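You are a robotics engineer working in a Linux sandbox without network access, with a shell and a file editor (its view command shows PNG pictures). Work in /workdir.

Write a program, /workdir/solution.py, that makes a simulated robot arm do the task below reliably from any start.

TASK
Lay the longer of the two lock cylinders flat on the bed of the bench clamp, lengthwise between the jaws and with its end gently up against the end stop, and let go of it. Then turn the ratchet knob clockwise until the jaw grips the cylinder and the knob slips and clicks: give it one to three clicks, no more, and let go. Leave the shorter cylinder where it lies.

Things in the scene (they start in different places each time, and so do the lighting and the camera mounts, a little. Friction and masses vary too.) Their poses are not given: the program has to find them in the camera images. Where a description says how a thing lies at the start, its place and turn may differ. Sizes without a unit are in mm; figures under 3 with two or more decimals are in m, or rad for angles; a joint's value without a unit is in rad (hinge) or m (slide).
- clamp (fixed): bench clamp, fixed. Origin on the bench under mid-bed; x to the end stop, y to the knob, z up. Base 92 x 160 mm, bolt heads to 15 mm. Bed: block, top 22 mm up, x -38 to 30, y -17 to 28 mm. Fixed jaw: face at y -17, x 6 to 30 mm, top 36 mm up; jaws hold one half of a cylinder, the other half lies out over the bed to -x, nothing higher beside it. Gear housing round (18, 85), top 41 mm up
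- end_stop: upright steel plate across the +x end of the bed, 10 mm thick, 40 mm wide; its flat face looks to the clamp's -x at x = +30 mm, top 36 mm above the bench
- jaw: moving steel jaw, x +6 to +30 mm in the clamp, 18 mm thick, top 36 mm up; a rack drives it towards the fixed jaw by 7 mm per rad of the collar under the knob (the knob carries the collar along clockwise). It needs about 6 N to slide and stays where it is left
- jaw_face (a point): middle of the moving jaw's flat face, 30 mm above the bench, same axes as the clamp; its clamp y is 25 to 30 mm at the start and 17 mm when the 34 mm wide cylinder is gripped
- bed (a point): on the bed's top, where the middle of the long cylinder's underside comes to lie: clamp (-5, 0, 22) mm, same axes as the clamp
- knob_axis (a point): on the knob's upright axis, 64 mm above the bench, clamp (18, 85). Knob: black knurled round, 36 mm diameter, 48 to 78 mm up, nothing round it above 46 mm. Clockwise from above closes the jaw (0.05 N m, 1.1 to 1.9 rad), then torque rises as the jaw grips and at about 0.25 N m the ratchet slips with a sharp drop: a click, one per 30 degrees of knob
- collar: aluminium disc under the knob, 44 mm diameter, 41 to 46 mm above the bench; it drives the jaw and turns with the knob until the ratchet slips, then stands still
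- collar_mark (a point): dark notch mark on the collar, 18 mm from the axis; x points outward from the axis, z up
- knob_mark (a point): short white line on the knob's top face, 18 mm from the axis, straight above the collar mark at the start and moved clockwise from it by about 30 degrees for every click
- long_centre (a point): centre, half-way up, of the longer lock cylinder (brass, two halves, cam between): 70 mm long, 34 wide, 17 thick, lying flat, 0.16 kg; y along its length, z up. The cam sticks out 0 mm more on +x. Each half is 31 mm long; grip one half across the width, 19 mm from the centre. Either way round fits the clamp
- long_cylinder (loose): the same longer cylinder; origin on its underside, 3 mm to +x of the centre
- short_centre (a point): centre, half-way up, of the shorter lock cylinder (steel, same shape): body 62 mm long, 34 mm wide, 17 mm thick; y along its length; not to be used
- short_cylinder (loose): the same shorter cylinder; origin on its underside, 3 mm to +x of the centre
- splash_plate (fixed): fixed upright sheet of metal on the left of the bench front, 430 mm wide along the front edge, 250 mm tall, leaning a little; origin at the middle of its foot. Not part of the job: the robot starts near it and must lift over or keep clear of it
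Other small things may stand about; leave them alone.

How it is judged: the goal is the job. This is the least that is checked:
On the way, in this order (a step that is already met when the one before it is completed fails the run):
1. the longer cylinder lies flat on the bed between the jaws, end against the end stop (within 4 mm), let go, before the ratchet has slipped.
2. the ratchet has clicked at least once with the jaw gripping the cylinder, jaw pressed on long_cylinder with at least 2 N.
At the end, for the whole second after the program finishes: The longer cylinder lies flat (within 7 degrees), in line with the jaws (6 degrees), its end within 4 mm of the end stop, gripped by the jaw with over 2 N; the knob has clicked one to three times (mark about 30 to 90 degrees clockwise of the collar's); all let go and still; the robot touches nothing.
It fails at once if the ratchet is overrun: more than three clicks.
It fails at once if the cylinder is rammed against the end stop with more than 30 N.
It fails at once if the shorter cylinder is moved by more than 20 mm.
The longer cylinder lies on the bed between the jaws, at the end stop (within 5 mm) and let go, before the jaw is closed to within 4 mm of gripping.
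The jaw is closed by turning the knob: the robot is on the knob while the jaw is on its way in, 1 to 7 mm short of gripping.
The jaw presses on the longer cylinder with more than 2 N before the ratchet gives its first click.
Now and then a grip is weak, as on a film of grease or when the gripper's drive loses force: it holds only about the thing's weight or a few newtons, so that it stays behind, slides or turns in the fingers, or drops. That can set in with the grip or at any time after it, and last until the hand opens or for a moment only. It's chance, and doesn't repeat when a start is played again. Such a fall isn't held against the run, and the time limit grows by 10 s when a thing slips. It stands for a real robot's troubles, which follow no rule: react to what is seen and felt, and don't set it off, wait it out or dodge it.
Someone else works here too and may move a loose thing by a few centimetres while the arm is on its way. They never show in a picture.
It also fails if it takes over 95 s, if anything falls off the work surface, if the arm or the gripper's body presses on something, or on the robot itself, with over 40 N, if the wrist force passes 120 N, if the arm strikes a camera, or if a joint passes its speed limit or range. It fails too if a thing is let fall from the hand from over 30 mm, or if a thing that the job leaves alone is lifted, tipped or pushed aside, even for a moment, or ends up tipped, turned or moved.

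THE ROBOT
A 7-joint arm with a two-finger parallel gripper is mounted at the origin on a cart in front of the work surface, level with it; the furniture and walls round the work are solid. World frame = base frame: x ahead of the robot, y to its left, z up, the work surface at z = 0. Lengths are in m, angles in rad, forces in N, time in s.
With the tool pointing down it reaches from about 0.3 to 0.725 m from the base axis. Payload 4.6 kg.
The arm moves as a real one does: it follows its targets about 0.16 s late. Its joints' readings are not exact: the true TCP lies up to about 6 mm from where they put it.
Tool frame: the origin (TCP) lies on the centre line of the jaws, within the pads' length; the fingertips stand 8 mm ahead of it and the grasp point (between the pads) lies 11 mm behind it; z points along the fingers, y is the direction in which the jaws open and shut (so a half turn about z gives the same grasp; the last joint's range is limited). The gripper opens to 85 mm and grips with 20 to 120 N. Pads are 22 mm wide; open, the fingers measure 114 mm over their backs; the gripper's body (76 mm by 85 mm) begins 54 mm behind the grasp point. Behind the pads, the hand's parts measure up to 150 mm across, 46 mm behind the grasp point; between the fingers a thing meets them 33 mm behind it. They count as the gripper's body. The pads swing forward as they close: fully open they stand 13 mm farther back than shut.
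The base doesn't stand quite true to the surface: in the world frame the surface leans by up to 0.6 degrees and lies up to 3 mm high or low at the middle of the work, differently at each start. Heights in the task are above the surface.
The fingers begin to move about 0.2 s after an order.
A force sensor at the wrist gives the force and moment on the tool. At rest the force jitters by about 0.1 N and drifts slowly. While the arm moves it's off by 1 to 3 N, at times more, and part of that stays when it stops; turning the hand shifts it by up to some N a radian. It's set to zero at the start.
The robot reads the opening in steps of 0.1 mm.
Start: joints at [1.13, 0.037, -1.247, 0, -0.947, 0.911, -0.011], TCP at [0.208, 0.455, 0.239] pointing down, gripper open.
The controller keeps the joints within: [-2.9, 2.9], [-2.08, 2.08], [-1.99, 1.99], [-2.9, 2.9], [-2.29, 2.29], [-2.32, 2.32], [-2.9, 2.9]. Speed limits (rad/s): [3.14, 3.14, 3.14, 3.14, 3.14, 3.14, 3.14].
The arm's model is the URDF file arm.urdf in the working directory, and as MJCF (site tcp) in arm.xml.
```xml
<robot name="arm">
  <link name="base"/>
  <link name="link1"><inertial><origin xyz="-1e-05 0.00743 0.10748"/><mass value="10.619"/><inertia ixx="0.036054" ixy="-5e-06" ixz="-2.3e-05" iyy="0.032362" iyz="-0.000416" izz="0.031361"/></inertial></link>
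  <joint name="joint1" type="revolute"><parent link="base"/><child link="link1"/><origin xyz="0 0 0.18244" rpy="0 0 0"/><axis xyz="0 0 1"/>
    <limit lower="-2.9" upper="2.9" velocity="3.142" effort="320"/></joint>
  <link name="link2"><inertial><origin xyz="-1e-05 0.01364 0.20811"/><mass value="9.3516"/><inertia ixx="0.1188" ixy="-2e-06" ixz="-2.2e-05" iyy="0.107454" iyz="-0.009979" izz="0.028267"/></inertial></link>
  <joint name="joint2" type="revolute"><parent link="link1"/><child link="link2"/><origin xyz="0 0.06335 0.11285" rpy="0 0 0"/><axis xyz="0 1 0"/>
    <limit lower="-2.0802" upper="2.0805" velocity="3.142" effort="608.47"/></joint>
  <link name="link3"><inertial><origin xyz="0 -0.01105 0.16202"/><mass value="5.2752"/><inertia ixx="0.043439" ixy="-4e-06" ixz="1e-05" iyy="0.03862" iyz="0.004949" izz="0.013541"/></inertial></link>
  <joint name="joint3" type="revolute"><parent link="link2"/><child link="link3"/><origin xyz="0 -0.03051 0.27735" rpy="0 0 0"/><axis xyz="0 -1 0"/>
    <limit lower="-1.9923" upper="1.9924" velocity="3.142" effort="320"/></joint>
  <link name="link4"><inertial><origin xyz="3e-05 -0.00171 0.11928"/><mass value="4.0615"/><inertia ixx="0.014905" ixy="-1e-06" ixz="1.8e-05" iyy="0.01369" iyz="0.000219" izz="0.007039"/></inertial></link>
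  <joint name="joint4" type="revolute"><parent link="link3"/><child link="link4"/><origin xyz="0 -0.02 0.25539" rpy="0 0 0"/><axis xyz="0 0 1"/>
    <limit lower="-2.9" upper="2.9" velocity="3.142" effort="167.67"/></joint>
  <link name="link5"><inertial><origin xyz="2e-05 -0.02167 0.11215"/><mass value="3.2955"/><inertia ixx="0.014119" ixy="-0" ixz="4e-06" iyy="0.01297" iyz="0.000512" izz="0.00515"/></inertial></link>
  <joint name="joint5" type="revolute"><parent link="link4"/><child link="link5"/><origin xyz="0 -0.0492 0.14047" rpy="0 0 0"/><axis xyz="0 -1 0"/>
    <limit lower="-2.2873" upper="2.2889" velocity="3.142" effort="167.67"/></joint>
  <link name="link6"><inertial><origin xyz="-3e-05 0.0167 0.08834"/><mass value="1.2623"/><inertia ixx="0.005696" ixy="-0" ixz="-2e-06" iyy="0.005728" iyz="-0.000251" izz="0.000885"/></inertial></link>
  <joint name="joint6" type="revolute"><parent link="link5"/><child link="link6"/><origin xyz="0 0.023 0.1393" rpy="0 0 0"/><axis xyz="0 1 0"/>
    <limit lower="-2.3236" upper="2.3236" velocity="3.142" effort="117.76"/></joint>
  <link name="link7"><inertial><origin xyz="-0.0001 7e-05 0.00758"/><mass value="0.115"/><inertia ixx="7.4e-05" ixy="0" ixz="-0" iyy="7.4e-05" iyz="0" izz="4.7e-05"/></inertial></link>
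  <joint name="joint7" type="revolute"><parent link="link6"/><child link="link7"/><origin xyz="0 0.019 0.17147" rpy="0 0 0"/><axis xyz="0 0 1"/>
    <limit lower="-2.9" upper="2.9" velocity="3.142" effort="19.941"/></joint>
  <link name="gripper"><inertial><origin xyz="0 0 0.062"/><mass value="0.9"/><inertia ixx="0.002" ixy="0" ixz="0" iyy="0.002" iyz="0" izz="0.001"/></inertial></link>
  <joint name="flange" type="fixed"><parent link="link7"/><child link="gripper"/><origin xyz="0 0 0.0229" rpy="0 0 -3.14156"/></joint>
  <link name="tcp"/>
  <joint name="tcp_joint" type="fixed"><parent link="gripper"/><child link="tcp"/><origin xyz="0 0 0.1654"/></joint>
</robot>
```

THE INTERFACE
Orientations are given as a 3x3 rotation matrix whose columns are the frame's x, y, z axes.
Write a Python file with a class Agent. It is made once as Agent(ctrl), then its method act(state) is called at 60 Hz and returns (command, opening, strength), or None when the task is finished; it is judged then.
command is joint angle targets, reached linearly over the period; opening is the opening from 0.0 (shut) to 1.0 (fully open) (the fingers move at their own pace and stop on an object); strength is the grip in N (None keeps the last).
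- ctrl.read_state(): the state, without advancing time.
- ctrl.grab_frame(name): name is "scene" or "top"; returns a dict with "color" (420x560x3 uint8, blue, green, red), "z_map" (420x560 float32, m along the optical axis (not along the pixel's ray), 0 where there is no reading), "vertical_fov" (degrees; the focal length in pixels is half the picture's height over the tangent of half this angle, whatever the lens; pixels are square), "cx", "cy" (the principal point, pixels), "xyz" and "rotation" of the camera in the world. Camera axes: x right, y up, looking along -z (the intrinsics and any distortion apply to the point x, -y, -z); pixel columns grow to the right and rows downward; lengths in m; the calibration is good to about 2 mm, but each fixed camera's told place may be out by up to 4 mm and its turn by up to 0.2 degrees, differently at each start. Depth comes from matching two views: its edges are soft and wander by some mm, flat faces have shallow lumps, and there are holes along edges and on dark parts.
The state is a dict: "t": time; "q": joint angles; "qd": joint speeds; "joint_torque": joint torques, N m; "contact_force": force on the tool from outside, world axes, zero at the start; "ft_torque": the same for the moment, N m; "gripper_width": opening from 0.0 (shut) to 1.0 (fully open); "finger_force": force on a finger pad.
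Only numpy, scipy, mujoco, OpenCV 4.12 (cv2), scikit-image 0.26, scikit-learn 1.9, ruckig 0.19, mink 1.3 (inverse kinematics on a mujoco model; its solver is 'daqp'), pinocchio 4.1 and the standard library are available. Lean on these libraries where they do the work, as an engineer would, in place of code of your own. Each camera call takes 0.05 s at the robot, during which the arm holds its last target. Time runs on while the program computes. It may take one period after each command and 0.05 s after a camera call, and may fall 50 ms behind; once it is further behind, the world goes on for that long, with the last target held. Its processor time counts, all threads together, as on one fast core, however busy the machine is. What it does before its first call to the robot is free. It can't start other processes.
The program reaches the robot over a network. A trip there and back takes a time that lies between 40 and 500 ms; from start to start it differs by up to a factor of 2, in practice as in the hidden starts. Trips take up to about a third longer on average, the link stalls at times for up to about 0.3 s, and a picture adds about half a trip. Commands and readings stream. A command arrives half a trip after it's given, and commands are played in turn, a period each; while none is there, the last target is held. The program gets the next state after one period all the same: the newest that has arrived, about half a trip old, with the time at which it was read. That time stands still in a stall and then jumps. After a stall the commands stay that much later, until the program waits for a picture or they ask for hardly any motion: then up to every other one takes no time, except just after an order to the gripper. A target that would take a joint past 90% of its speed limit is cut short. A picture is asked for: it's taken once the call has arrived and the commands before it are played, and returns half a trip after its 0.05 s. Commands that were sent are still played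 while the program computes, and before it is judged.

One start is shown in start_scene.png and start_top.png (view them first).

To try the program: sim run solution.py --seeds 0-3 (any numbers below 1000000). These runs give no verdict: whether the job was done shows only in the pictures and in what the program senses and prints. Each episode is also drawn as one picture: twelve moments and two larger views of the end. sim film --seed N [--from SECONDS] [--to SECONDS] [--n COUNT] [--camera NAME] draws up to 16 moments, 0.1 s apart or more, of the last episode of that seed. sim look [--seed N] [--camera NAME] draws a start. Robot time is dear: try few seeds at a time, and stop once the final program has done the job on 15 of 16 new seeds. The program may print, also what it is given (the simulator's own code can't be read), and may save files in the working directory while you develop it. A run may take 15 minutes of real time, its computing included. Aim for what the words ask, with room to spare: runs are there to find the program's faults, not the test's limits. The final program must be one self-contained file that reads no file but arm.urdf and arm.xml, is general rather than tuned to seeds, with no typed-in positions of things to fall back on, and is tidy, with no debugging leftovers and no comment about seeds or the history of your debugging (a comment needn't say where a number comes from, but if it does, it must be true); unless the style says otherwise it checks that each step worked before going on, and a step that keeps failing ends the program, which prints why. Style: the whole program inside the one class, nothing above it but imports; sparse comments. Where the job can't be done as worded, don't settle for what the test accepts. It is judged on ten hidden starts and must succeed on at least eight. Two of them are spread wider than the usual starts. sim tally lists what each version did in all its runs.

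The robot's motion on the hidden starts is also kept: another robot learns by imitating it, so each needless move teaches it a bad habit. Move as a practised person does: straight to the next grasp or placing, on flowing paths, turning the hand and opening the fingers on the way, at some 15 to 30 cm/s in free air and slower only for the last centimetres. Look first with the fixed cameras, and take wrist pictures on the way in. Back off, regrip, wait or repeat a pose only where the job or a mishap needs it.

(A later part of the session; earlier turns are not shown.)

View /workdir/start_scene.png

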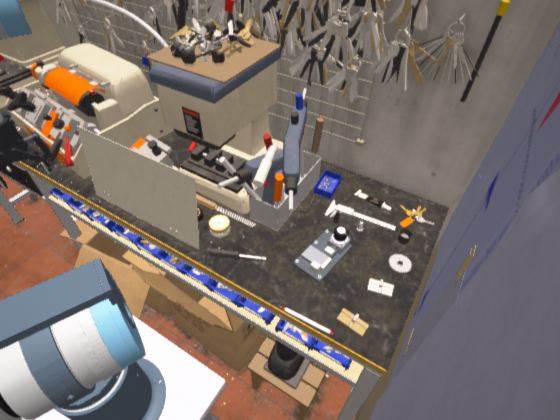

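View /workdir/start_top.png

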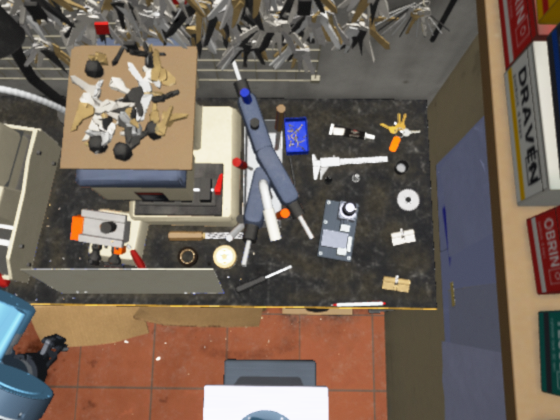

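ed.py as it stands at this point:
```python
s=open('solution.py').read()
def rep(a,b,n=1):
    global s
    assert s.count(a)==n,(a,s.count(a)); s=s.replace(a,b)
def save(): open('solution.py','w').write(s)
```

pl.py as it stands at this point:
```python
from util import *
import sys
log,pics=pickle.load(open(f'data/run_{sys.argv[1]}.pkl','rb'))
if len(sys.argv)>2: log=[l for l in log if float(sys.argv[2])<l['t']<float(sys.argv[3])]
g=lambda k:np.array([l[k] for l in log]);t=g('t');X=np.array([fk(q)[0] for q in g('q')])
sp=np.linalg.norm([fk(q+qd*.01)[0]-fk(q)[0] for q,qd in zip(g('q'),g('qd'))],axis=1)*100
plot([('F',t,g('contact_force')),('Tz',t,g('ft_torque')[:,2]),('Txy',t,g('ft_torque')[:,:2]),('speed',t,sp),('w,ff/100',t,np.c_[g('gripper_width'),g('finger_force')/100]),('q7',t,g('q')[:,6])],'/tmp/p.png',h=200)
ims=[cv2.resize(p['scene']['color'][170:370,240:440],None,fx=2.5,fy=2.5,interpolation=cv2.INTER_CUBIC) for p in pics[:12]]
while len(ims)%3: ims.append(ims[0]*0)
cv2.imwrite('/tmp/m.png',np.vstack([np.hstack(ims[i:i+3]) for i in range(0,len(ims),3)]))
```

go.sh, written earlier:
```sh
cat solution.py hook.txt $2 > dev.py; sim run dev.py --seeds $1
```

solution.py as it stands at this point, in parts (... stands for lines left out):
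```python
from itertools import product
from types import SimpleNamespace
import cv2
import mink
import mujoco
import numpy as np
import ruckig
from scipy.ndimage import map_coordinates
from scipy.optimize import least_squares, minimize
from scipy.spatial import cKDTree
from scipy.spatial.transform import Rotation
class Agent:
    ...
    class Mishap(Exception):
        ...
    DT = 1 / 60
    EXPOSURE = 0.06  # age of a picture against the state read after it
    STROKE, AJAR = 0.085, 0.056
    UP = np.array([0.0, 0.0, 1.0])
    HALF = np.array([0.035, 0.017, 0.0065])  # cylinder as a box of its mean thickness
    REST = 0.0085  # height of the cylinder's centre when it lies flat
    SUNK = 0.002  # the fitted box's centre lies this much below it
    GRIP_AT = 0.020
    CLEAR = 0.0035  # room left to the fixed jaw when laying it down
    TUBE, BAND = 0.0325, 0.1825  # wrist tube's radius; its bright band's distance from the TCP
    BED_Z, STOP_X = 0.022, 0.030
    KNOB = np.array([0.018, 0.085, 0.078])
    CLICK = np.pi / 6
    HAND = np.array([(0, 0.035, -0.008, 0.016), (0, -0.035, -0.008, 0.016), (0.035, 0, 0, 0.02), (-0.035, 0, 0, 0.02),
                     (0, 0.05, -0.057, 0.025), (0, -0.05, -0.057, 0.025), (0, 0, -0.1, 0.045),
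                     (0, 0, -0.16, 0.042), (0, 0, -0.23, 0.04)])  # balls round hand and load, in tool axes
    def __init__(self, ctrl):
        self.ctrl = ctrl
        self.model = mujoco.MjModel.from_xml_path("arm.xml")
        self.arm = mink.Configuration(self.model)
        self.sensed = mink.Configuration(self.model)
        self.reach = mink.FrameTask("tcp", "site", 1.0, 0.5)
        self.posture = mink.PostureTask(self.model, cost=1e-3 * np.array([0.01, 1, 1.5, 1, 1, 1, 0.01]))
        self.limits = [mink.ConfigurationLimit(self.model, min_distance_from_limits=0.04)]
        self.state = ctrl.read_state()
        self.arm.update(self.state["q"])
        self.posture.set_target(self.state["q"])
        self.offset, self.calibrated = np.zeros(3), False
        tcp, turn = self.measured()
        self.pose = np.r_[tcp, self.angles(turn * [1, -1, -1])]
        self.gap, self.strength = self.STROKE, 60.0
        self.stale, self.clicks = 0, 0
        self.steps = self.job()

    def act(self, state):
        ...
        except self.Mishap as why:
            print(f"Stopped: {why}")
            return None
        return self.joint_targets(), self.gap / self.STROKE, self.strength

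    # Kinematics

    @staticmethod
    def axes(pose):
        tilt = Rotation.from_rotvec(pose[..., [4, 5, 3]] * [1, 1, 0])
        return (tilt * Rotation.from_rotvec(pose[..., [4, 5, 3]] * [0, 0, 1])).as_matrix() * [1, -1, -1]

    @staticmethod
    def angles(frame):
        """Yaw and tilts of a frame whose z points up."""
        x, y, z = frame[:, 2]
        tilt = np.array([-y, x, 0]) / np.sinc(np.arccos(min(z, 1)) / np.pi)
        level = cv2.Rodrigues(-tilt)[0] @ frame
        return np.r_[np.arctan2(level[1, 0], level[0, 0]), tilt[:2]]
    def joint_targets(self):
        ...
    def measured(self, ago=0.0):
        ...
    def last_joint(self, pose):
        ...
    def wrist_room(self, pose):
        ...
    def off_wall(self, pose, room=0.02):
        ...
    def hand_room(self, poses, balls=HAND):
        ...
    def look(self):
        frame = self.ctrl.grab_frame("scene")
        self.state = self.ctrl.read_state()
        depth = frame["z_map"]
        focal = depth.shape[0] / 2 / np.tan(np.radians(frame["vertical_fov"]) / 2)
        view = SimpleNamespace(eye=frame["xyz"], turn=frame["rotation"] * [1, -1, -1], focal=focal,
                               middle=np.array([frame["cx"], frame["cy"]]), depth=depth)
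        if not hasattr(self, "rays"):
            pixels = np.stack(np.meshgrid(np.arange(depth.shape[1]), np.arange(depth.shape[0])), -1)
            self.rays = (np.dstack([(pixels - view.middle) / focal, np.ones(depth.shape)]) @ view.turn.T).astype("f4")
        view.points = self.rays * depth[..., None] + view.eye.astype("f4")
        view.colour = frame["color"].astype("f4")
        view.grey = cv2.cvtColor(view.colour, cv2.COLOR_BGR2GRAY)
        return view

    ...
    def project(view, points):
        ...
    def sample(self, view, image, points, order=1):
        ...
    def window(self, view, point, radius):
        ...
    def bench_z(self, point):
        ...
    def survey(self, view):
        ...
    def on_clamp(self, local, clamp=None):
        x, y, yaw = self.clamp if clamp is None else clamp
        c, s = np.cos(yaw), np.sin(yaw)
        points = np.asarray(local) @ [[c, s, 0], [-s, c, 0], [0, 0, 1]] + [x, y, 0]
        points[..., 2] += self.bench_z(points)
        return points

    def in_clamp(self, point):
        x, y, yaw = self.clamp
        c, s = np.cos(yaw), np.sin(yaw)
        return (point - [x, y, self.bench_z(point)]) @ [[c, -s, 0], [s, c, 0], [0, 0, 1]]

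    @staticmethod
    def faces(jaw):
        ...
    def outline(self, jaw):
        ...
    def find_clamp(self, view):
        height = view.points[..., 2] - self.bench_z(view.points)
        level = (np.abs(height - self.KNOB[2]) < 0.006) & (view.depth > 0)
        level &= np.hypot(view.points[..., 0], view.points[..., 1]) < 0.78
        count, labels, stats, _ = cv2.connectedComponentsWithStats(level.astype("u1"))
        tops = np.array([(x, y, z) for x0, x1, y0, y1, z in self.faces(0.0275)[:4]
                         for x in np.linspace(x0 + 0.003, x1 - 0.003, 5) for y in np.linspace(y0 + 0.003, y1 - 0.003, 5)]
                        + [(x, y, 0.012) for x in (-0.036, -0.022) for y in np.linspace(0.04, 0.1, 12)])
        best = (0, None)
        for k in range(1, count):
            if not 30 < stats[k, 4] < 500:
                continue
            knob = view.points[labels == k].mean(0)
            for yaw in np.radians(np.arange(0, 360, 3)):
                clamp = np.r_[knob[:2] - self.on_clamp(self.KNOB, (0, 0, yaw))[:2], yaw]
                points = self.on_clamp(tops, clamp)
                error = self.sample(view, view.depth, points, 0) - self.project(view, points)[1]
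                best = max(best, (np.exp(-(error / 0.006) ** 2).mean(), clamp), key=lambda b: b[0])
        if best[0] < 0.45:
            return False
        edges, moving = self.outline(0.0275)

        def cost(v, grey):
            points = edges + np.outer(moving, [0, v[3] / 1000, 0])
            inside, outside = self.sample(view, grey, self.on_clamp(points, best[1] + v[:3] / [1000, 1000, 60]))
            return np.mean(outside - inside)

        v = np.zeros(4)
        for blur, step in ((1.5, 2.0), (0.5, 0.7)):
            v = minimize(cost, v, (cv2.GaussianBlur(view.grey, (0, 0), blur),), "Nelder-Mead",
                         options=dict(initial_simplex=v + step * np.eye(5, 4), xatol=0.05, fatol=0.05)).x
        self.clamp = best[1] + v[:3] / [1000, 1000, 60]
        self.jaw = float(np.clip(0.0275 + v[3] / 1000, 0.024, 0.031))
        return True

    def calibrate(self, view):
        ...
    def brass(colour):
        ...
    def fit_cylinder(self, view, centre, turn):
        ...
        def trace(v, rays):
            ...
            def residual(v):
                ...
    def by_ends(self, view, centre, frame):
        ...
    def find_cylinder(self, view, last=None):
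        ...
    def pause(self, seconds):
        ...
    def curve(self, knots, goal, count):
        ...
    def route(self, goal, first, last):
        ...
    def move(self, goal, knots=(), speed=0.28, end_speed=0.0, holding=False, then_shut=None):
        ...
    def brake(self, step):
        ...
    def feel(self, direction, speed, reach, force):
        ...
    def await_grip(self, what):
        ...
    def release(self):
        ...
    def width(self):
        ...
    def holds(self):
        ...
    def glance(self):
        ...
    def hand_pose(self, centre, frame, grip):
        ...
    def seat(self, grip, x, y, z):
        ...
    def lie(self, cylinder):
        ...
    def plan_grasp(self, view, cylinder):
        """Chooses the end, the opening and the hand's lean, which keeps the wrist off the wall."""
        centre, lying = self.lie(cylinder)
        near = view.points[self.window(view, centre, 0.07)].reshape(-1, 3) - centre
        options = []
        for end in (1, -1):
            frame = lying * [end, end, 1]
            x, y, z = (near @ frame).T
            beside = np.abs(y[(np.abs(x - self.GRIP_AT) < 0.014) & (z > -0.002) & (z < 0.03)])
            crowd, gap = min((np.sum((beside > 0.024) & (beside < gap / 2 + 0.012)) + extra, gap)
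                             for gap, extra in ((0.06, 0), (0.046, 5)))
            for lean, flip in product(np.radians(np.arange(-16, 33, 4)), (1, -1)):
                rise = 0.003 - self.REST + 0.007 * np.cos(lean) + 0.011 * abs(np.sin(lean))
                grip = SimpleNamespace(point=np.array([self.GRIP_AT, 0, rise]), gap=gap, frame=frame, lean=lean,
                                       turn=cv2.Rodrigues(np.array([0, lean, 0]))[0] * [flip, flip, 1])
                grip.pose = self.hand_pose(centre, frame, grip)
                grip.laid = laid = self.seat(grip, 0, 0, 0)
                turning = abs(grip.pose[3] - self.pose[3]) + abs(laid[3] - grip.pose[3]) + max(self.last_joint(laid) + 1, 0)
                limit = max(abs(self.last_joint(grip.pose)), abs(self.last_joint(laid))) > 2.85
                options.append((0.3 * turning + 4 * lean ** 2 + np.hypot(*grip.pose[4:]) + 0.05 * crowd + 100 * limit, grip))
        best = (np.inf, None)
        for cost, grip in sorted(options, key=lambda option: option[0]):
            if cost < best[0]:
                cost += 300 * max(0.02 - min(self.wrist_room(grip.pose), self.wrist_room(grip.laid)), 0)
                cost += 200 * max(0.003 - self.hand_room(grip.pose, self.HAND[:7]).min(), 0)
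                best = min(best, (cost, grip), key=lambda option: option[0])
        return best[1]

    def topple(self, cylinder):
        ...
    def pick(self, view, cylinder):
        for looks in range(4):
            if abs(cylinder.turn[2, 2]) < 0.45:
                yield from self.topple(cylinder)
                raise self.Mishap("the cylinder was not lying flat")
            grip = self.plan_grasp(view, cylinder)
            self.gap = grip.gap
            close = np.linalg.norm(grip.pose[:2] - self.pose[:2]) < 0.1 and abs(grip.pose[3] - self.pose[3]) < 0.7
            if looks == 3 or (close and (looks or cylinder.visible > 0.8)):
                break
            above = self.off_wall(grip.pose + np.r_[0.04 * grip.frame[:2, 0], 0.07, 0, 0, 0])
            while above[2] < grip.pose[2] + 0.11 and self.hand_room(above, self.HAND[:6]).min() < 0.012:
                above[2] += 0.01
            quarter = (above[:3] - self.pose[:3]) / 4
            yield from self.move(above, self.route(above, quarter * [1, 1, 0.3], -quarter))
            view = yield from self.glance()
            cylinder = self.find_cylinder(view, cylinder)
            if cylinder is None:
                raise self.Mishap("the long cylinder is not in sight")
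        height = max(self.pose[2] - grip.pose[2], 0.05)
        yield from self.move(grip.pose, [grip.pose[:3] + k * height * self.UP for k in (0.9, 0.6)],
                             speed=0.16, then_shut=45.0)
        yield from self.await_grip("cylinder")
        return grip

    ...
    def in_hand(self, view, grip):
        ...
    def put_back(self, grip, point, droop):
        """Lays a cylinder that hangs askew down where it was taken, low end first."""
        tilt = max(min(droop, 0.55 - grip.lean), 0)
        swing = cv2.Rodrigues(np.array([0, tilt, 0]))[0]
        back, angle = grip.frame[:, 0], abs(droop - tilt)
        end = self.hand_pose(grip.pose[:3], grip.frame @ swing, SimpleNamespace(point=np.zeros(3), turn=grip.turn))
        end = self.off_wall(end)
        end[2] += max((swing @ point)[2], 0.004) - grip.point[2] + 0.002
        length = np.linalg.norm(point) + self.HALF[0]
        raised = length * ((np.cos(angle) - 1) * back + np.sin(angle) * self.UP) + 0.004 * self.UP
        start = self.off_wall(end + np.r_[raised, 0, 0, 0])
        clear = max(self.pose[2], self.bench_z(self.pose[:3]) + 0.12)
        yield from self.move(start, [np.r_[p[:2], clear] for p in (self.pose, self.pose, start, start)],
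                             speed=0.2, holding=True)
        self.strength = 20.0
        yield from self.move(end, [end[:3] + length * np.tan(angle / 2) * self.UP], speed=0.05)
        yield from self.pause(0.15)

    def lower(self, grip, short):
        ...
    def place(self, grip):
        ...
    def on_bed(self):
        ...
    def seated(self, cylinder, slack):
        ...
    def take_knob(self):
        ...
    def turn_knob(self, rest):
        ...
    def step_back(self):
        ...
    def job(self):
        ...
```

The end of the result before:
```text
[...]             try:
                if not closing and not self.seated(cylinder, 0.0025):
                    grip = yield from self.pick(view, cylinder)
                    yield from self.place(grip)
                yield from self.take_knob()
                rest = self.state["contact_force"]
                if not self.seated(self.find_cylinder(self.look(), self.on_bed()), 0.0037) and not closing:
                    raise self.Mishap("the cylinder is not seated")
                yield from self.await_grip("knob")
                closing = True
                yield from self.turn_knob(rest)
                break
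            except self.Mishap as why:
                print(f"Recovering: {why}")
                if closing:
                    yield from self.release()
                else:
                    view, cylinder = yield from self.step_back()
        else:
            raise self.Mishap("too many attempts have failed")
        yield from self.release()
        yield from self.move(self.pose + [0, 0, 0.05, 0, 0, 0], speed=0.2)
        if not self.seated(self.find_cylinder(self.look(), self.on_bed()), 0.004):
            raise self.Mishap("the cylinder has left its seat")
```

```bash
cd /workdir; python - <<'E'
from ed import *
import ed
i=ed.s.index('    def in_clamp');j=ed.s.index('    @staticmethod\n    def faces');blk=ed.s[i:j];ed.s=ed.s[:i]+ed.s[j:]
open('hook.txt','a').write(blk)
rep('if not hasattr(self, "rays"):','if self.rays is None:')
rep("        self.stale, self.clicks = 0, 0\n","        self.stale, self.clicks = 0, 0\n        self.rays = self.bench = self.obstacles = self.wall = self.clamp = self.jaw = None\n")
rep("        end[2] += max((swing @ point)[2], 0.004) - grip.point[2] + 0.002\n","        rise = point[2] * np.cos(droop) - point[0] * np.sin(droop)\n        end[2] += max(rise, 0.004) - grip.point[2] + 0.002\n")
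rep("(close and (looks or cylinder.visible > 0.8))","(close and self.calibrated and (looks or cylinder.visible > 0.8))")
rep("np.r_[0.04 * grip.frame[:2, 0], 0.07, 0, 0, 0]","np.r_[(0.04 + 0.02 * looks) * grip.frame[:2, 0], 0.07, 0, 0, 0]")
rep('''        tops = np.array([(x, y, z) for x0, x1, y0, y1, z in self.faces(0.0275)[:4]
                         for x in np.linspace(x0 + 0.003, x1 - 0.003, 5) for y in np.linspace(y0 + 0.003, y1 - 0.003, 5)]
''','''        tops = np.array([(x, y, z) for x0, x1, y0, y1, z in self.faces(0.0275)[:4]
                         for x in np.linspace(x0 + 0.003, x1 - 0.003, 5)
                         for y in np.linspace(y0 + 0.003, y1 - 0.003, 5)]
''')
rep('''                options.append((0.3 * turning + 4 * lean ** 2 + np.hypot(*grip.pose[4:]) + 0.05 * crowd + 100 * limit, grip))
''','''                cost = 0.3 * turning + 4 * lean ** 2 + np.hypot(*grip.pose[4:]) + 0.05 * crowd + 100 * limit
                options.append((cost, grip))
''')
save()
E
cat > f5.txt <<'E'
    def off_wall(s,p,room=.02):
        r=super().off_wall(p,room)
        if room==.012: r[4]=-.07
        return r
E
bash go.sh 18 f5.txt | grep -v drawn | tee /tmp/o; python pl.py $(grep ' log ' /tmp/o | awk '{print $2}'); bash go.sh 19-22 | grep -v -e drawn -e ' cal True'
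```

View /tmp/p.png

```text
seed 18: ran (23.46 s, 0.25 s of it while the program computed)
  peaks (forces smoothed over 0.04 s; joint_speed as a share of its limit): {'wrist_N': 20.18, 'joint_speed': 0.38}; upsets: ['long_cylinder was moved 35 mm at 3.8 s']
  printed:
    0.13 clamp [ 481.9 -137.3  256.6] jaw 25.0
    0.13 cyl [ 507.3 -370.8    5.4] [-93.4   0.6  17.7] 0.89 0.96 clampframe [221.3  78.8   6.7]
    0.13 grasp [ 508.5 -350.8   11.5   86.6  -16.     1. ] 0.06 q7 -1.96 room 0.04
    4.51 cal True [-1.4 -3.7  0.3]
    4.51 cyl [ 538.6 -355.4    5.9] [-94.5  -1.8  11.1] 0.86 0.98 clampframe [199.1 105.6   6.8]
    4.51 grasp [ 540.1 -335.5   11.2   85.5  -12.     0.9] 0.06 q7 -1.94 room 0.03
    6.08 shut 31.9 43.2 [-2.6  0.8 15.8]
    Recovering: the cylinder slipped out of the fingers
    8.73 cal True [-1.2 -4.7 -0.3]
    8.73 cyl [ 535.3 -353.6    6.4] [ 92.    0.3 -14.9] 0.86 0.98 clampframe [198.1 102.    7.3]
    8.73 grasp [ 534.6 -333.6   11.2   92.   -12.    -0.4] 0.06 q7 -2.06 room 0.032
    10.52 shut 31.8 43.4 [-1.5  1.4 13.6]
    12.46 cal True [ 0.4 -5.6 -0.4]
    12.46 cyl [ 487.7 -132.4   64.6] [ 75.5   2.3 -17. ] 0.86 0.78 clampframe [-6.1  4.6 65.3]
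    12.46 inhand [1.4 0.4 0. ] -2
    14.02 feel True 9.9 [-29.4   3.6  34.3]
    15.55 feel True 4.5 [-24.8   3.4  35.3]
    17.75 cyl [ 486.7 -131.6   27.4] [-104.4   -0.2   18.8] 0.92 0.88 clampframe [-6.7  3.4 28.1]
    17.95 shut 34.5 47.1 [-4.3  1.8 17.5]
    20.73 knob 2 [17.  85.2 61.9]
    22.07 cyl [ 483.2 -130.3   27.4] [-104.3    1.2   20.1] 0.9 0.86 clampframe [-7.  -0.4 28.1]
    log -244_3683
1 run
seed 19: ran (19.27 s, 0.15 s of it while the program computed)
  peaks (forces smoothed over 0.04 s; joint_speed as a share of its limit): {'wrist_N': 19.05, 'joint_speed': 0.38}
  printed:
    0.24 clamp [ 465.1 -159.8  256.3] jaw 28.1
    0.24 cyl [ 535.1 -294.8    2.3] [-105.6    0.2   13.2] 0.9 0.96 clampframe [114.5 100.    6.4]
    0.24 grasp [ 540.4 -275.5    6.6   74.4   -3.9    1.1] 0.06 q7 -1.73 room 0.037
    4.29 cyl [ 535.2 -294.8    2.1] [-105.    -0.2   16.3] 0.91 0.95 clampframe [114.6 100.2   6.2]
    4.29 grasp [ 540.4 -275.5    6.6   75.    -3.9    1. ] 0.06 q7 -1.74 room 0.037
    5.94 shut 32.0 43.2 [-2.7  3.3 18.2]
    8.21 cyl [ 471.4 -154.1   63.1] [ 75.4   1.8 -22.9] 0.88 0.74 clampframe [-7.   4.8 67. ]
    8.21 inhand [1.4 0.8 0.8] -2
    9.41 feel True 7.1 [-29.6   3.6  34.2]
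    10.86 feel True 4.6 [-25.    3.5  35.3]
    13.04 cyl [ 469.5 -154.3   24.2] [-105.4   -2.5   18.7] 0.91 0.89 clampframe [-6.4  3.  28.1]
    13.24 shut 34.6 47.5 [-3.9  2.1 15.9]
    16.62 knob 2 [13.6 84.1 62. ]
    17.95 cyl [ 466.7 -153.4   24.8] [-106.7   -0.9   20.9] 0.88 0.89 clampframe [-6.5  0.  28.7]
    log -239_3899
seed 20: ran (18.74 s, 0.27 s of it while the program computed)
  peaks (forces smoothed over 0.04 s; joint_speed as a share of its limit): {'wrist_N': 22.14, 'joint_speed': 0.38}; upsets: ['long_cylinder was moved 26 mm at 3.6 s']
  printed:
    0.12 clamp [ 448. -139.  271.] jaw 27.0
    0.12 cyl [ 590.8 -349.6   10.3] [ 99.8  -0.1 -14.5] 0.87 0.97 clampframe [213.1 139.1   6.8]
    0.12 grasp [ 587.4 -329.9   15.6   99.8  -11.8   -2. ] 0.06 q7 -2.16 room 0.031
    4.56 cyl [ 570.  -333.7    9.9] [100.6  -0.4 -17.2] 0.88 0.97 clampframe [196.8 118.5   6.7]
    4.56 grasp [ 566.3 -314.    14.7  100.6   -7.9   -1.5] 0.06 q7 -2.2 room 0.023
    6.08 shut 31.9 43.1 [-4.6  2.7 16.1]
    7.98 cyl [ 451.2 -132.2   65.7] [ 92.4   0.  -13.6] 0.84 0.7 clampframe [-6.7  3.3 64.8]
    7.98 inhand [ 2.1  0.8 -0.4] 0
    9.35 feel True 9.8 [-30.1   3.6  34.2]
    10.47 feel True 3.2 [-26.9   3.5  35.3]
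    12.65 cyl [ 451.2 -131.8   30.4] [-91.1  -2.3  16.4] 0.9 0.9 clampframe [-7.1  3.3 29.5]
    12.85 shut 34.6 47.0 [-8.4  1.7 20.7]
    16.03 knob 2 [14.2 83.9 62.1]
    17.36 cyl [ 447.5 -131.4   30.6] [-93.4   0.3  17.3] 0.84 0.91 clampframe [-7.6 -0.3 29.7]
    log -391_3671
seed 21: ran (19.02 s, 0.2 s of it while the program computed)
  peaks (forces smoothed over 0.04 s; joint_speed as a share of its limit): {'wrist_N': 16.66, 'joint_speed': 0.38}
  printed:
    0.14 clamp [ 519.7 -185.9  257.3] jaw 26.4
    0.14 cyl [ 388.4 -396.6   15.6] [ 93.9  -0.7 -15.1] 0.92 0.96 clampframe [234.4 -81.8   6.8]
    0.14 grasp [ 387.  -376.6   22.1   93.9  -20.    -1.4] 0.06 q7 -2.22 room 0.04
    4.22 cyl [ 388.4 -396.5   15.6] [ 93.6   0.  -15.1] 0.91 0.94 clampframe [234.3 -81.8   6.8]
    4.22 grasp [ 387.1 -376.5   22.1   93.6  -20.    -1.3] 0.06 q7 -2.22 room 0.041
    5.71 shut 31.6 43.4 [-0.5  3.6 13.1]
    7.72 cyl [ 525.6 -181.    73.3] [ 78.8  -3.3 -12.6] 0.84 0.77 clampframe [-6.1  4.6 65.9]
    7.72 inhand [ 0.9  0.8 -1. ] 3
    9.38 feel True 12.4 [-28.9   3.6  34.5]
    10.57 feel True 2.9 [-25.9   3.4  35.5]
    13.12 cyl [ 525.1 -180.3   35.7] [-102.2    0.2   13.7] 0.9 0.88 clampframe [-6.6  4.  28.3]
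    13.32 shut 34.5 46.8 [-4.1  2.  15. ]
    16.28 knob 2 [16.5 84.9 62.1]
    17.63 cyl [ 520.6 -179.2   36.2] [-104.8    0.3   17.3] 0.88 0.87 clampframe [-6.7 -0.6 28.8]
    log -203_3643
seed 22: ran (18.63 s, 0.21 s of it while the program computed)
  peaks (forces smoothed over 0.04 s; joint_speed as a share of its limit): {'wrist_N': 18.86, 'joint_speed': 0.38}
  printed:
    0.12 clamp [ 450.3 -138.1  274.5] jaw 27.3
    0.12 cyl [ 512.4 -332.1    3.1] [-108.3    0.7   14.7] 0.91 0.95 clampframe [198.3  46.7   5.4]
    0.12 grasp [ 518.7 -313.2    9.2   71.7   -7.6    2.5] 0.06 q7 -1.71 room 0.02
    4.33 cyl [ 512.4 -332.1    3.6] [-107.7    2.1   12.8] 0.87 0.96 clampframe [198.3  46.7   5.9]
    4.33 grasp [ 518.5 -313.     9.2   72.3   -7.6    2.4] 0.06 q7 -1.72 room 0.02
    6.01 shut 31.9 43.0 [-2.3  4.3 18.2]
    8.02 cyl [ 451.2 -130.8   62.9] [ 93.4  -2.4 -25.9] 0.84 0.64 clampframe [-7.2  1.5 65.7]
    8.02 inhand [-0.2 -1.2  0.2] 2
    9.22 feel True 8.6 [-27.8   3.6  35.3]
    10.45 feel True 3.0 [-24.6   3.3  36.4]
    12.59 cyl [ 451.9 -131.6   25.7] [-87.8  -0.9  16.4] 0.88 0.89 clampframe [-6.4  2.1 28.5]
    12.80 shut 34.5 46.7 [-2.3  1.1 17.8]
    15.93 knob 2 [15.5 85.2 62.3]
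    17.25 cyl [ 449.  -131.7   25.7] [-87.5  -1.1  19.2] 0.87 0.89 clampframe [-6.5 -0.8 28.5]
    log -401_3535
4 run
```

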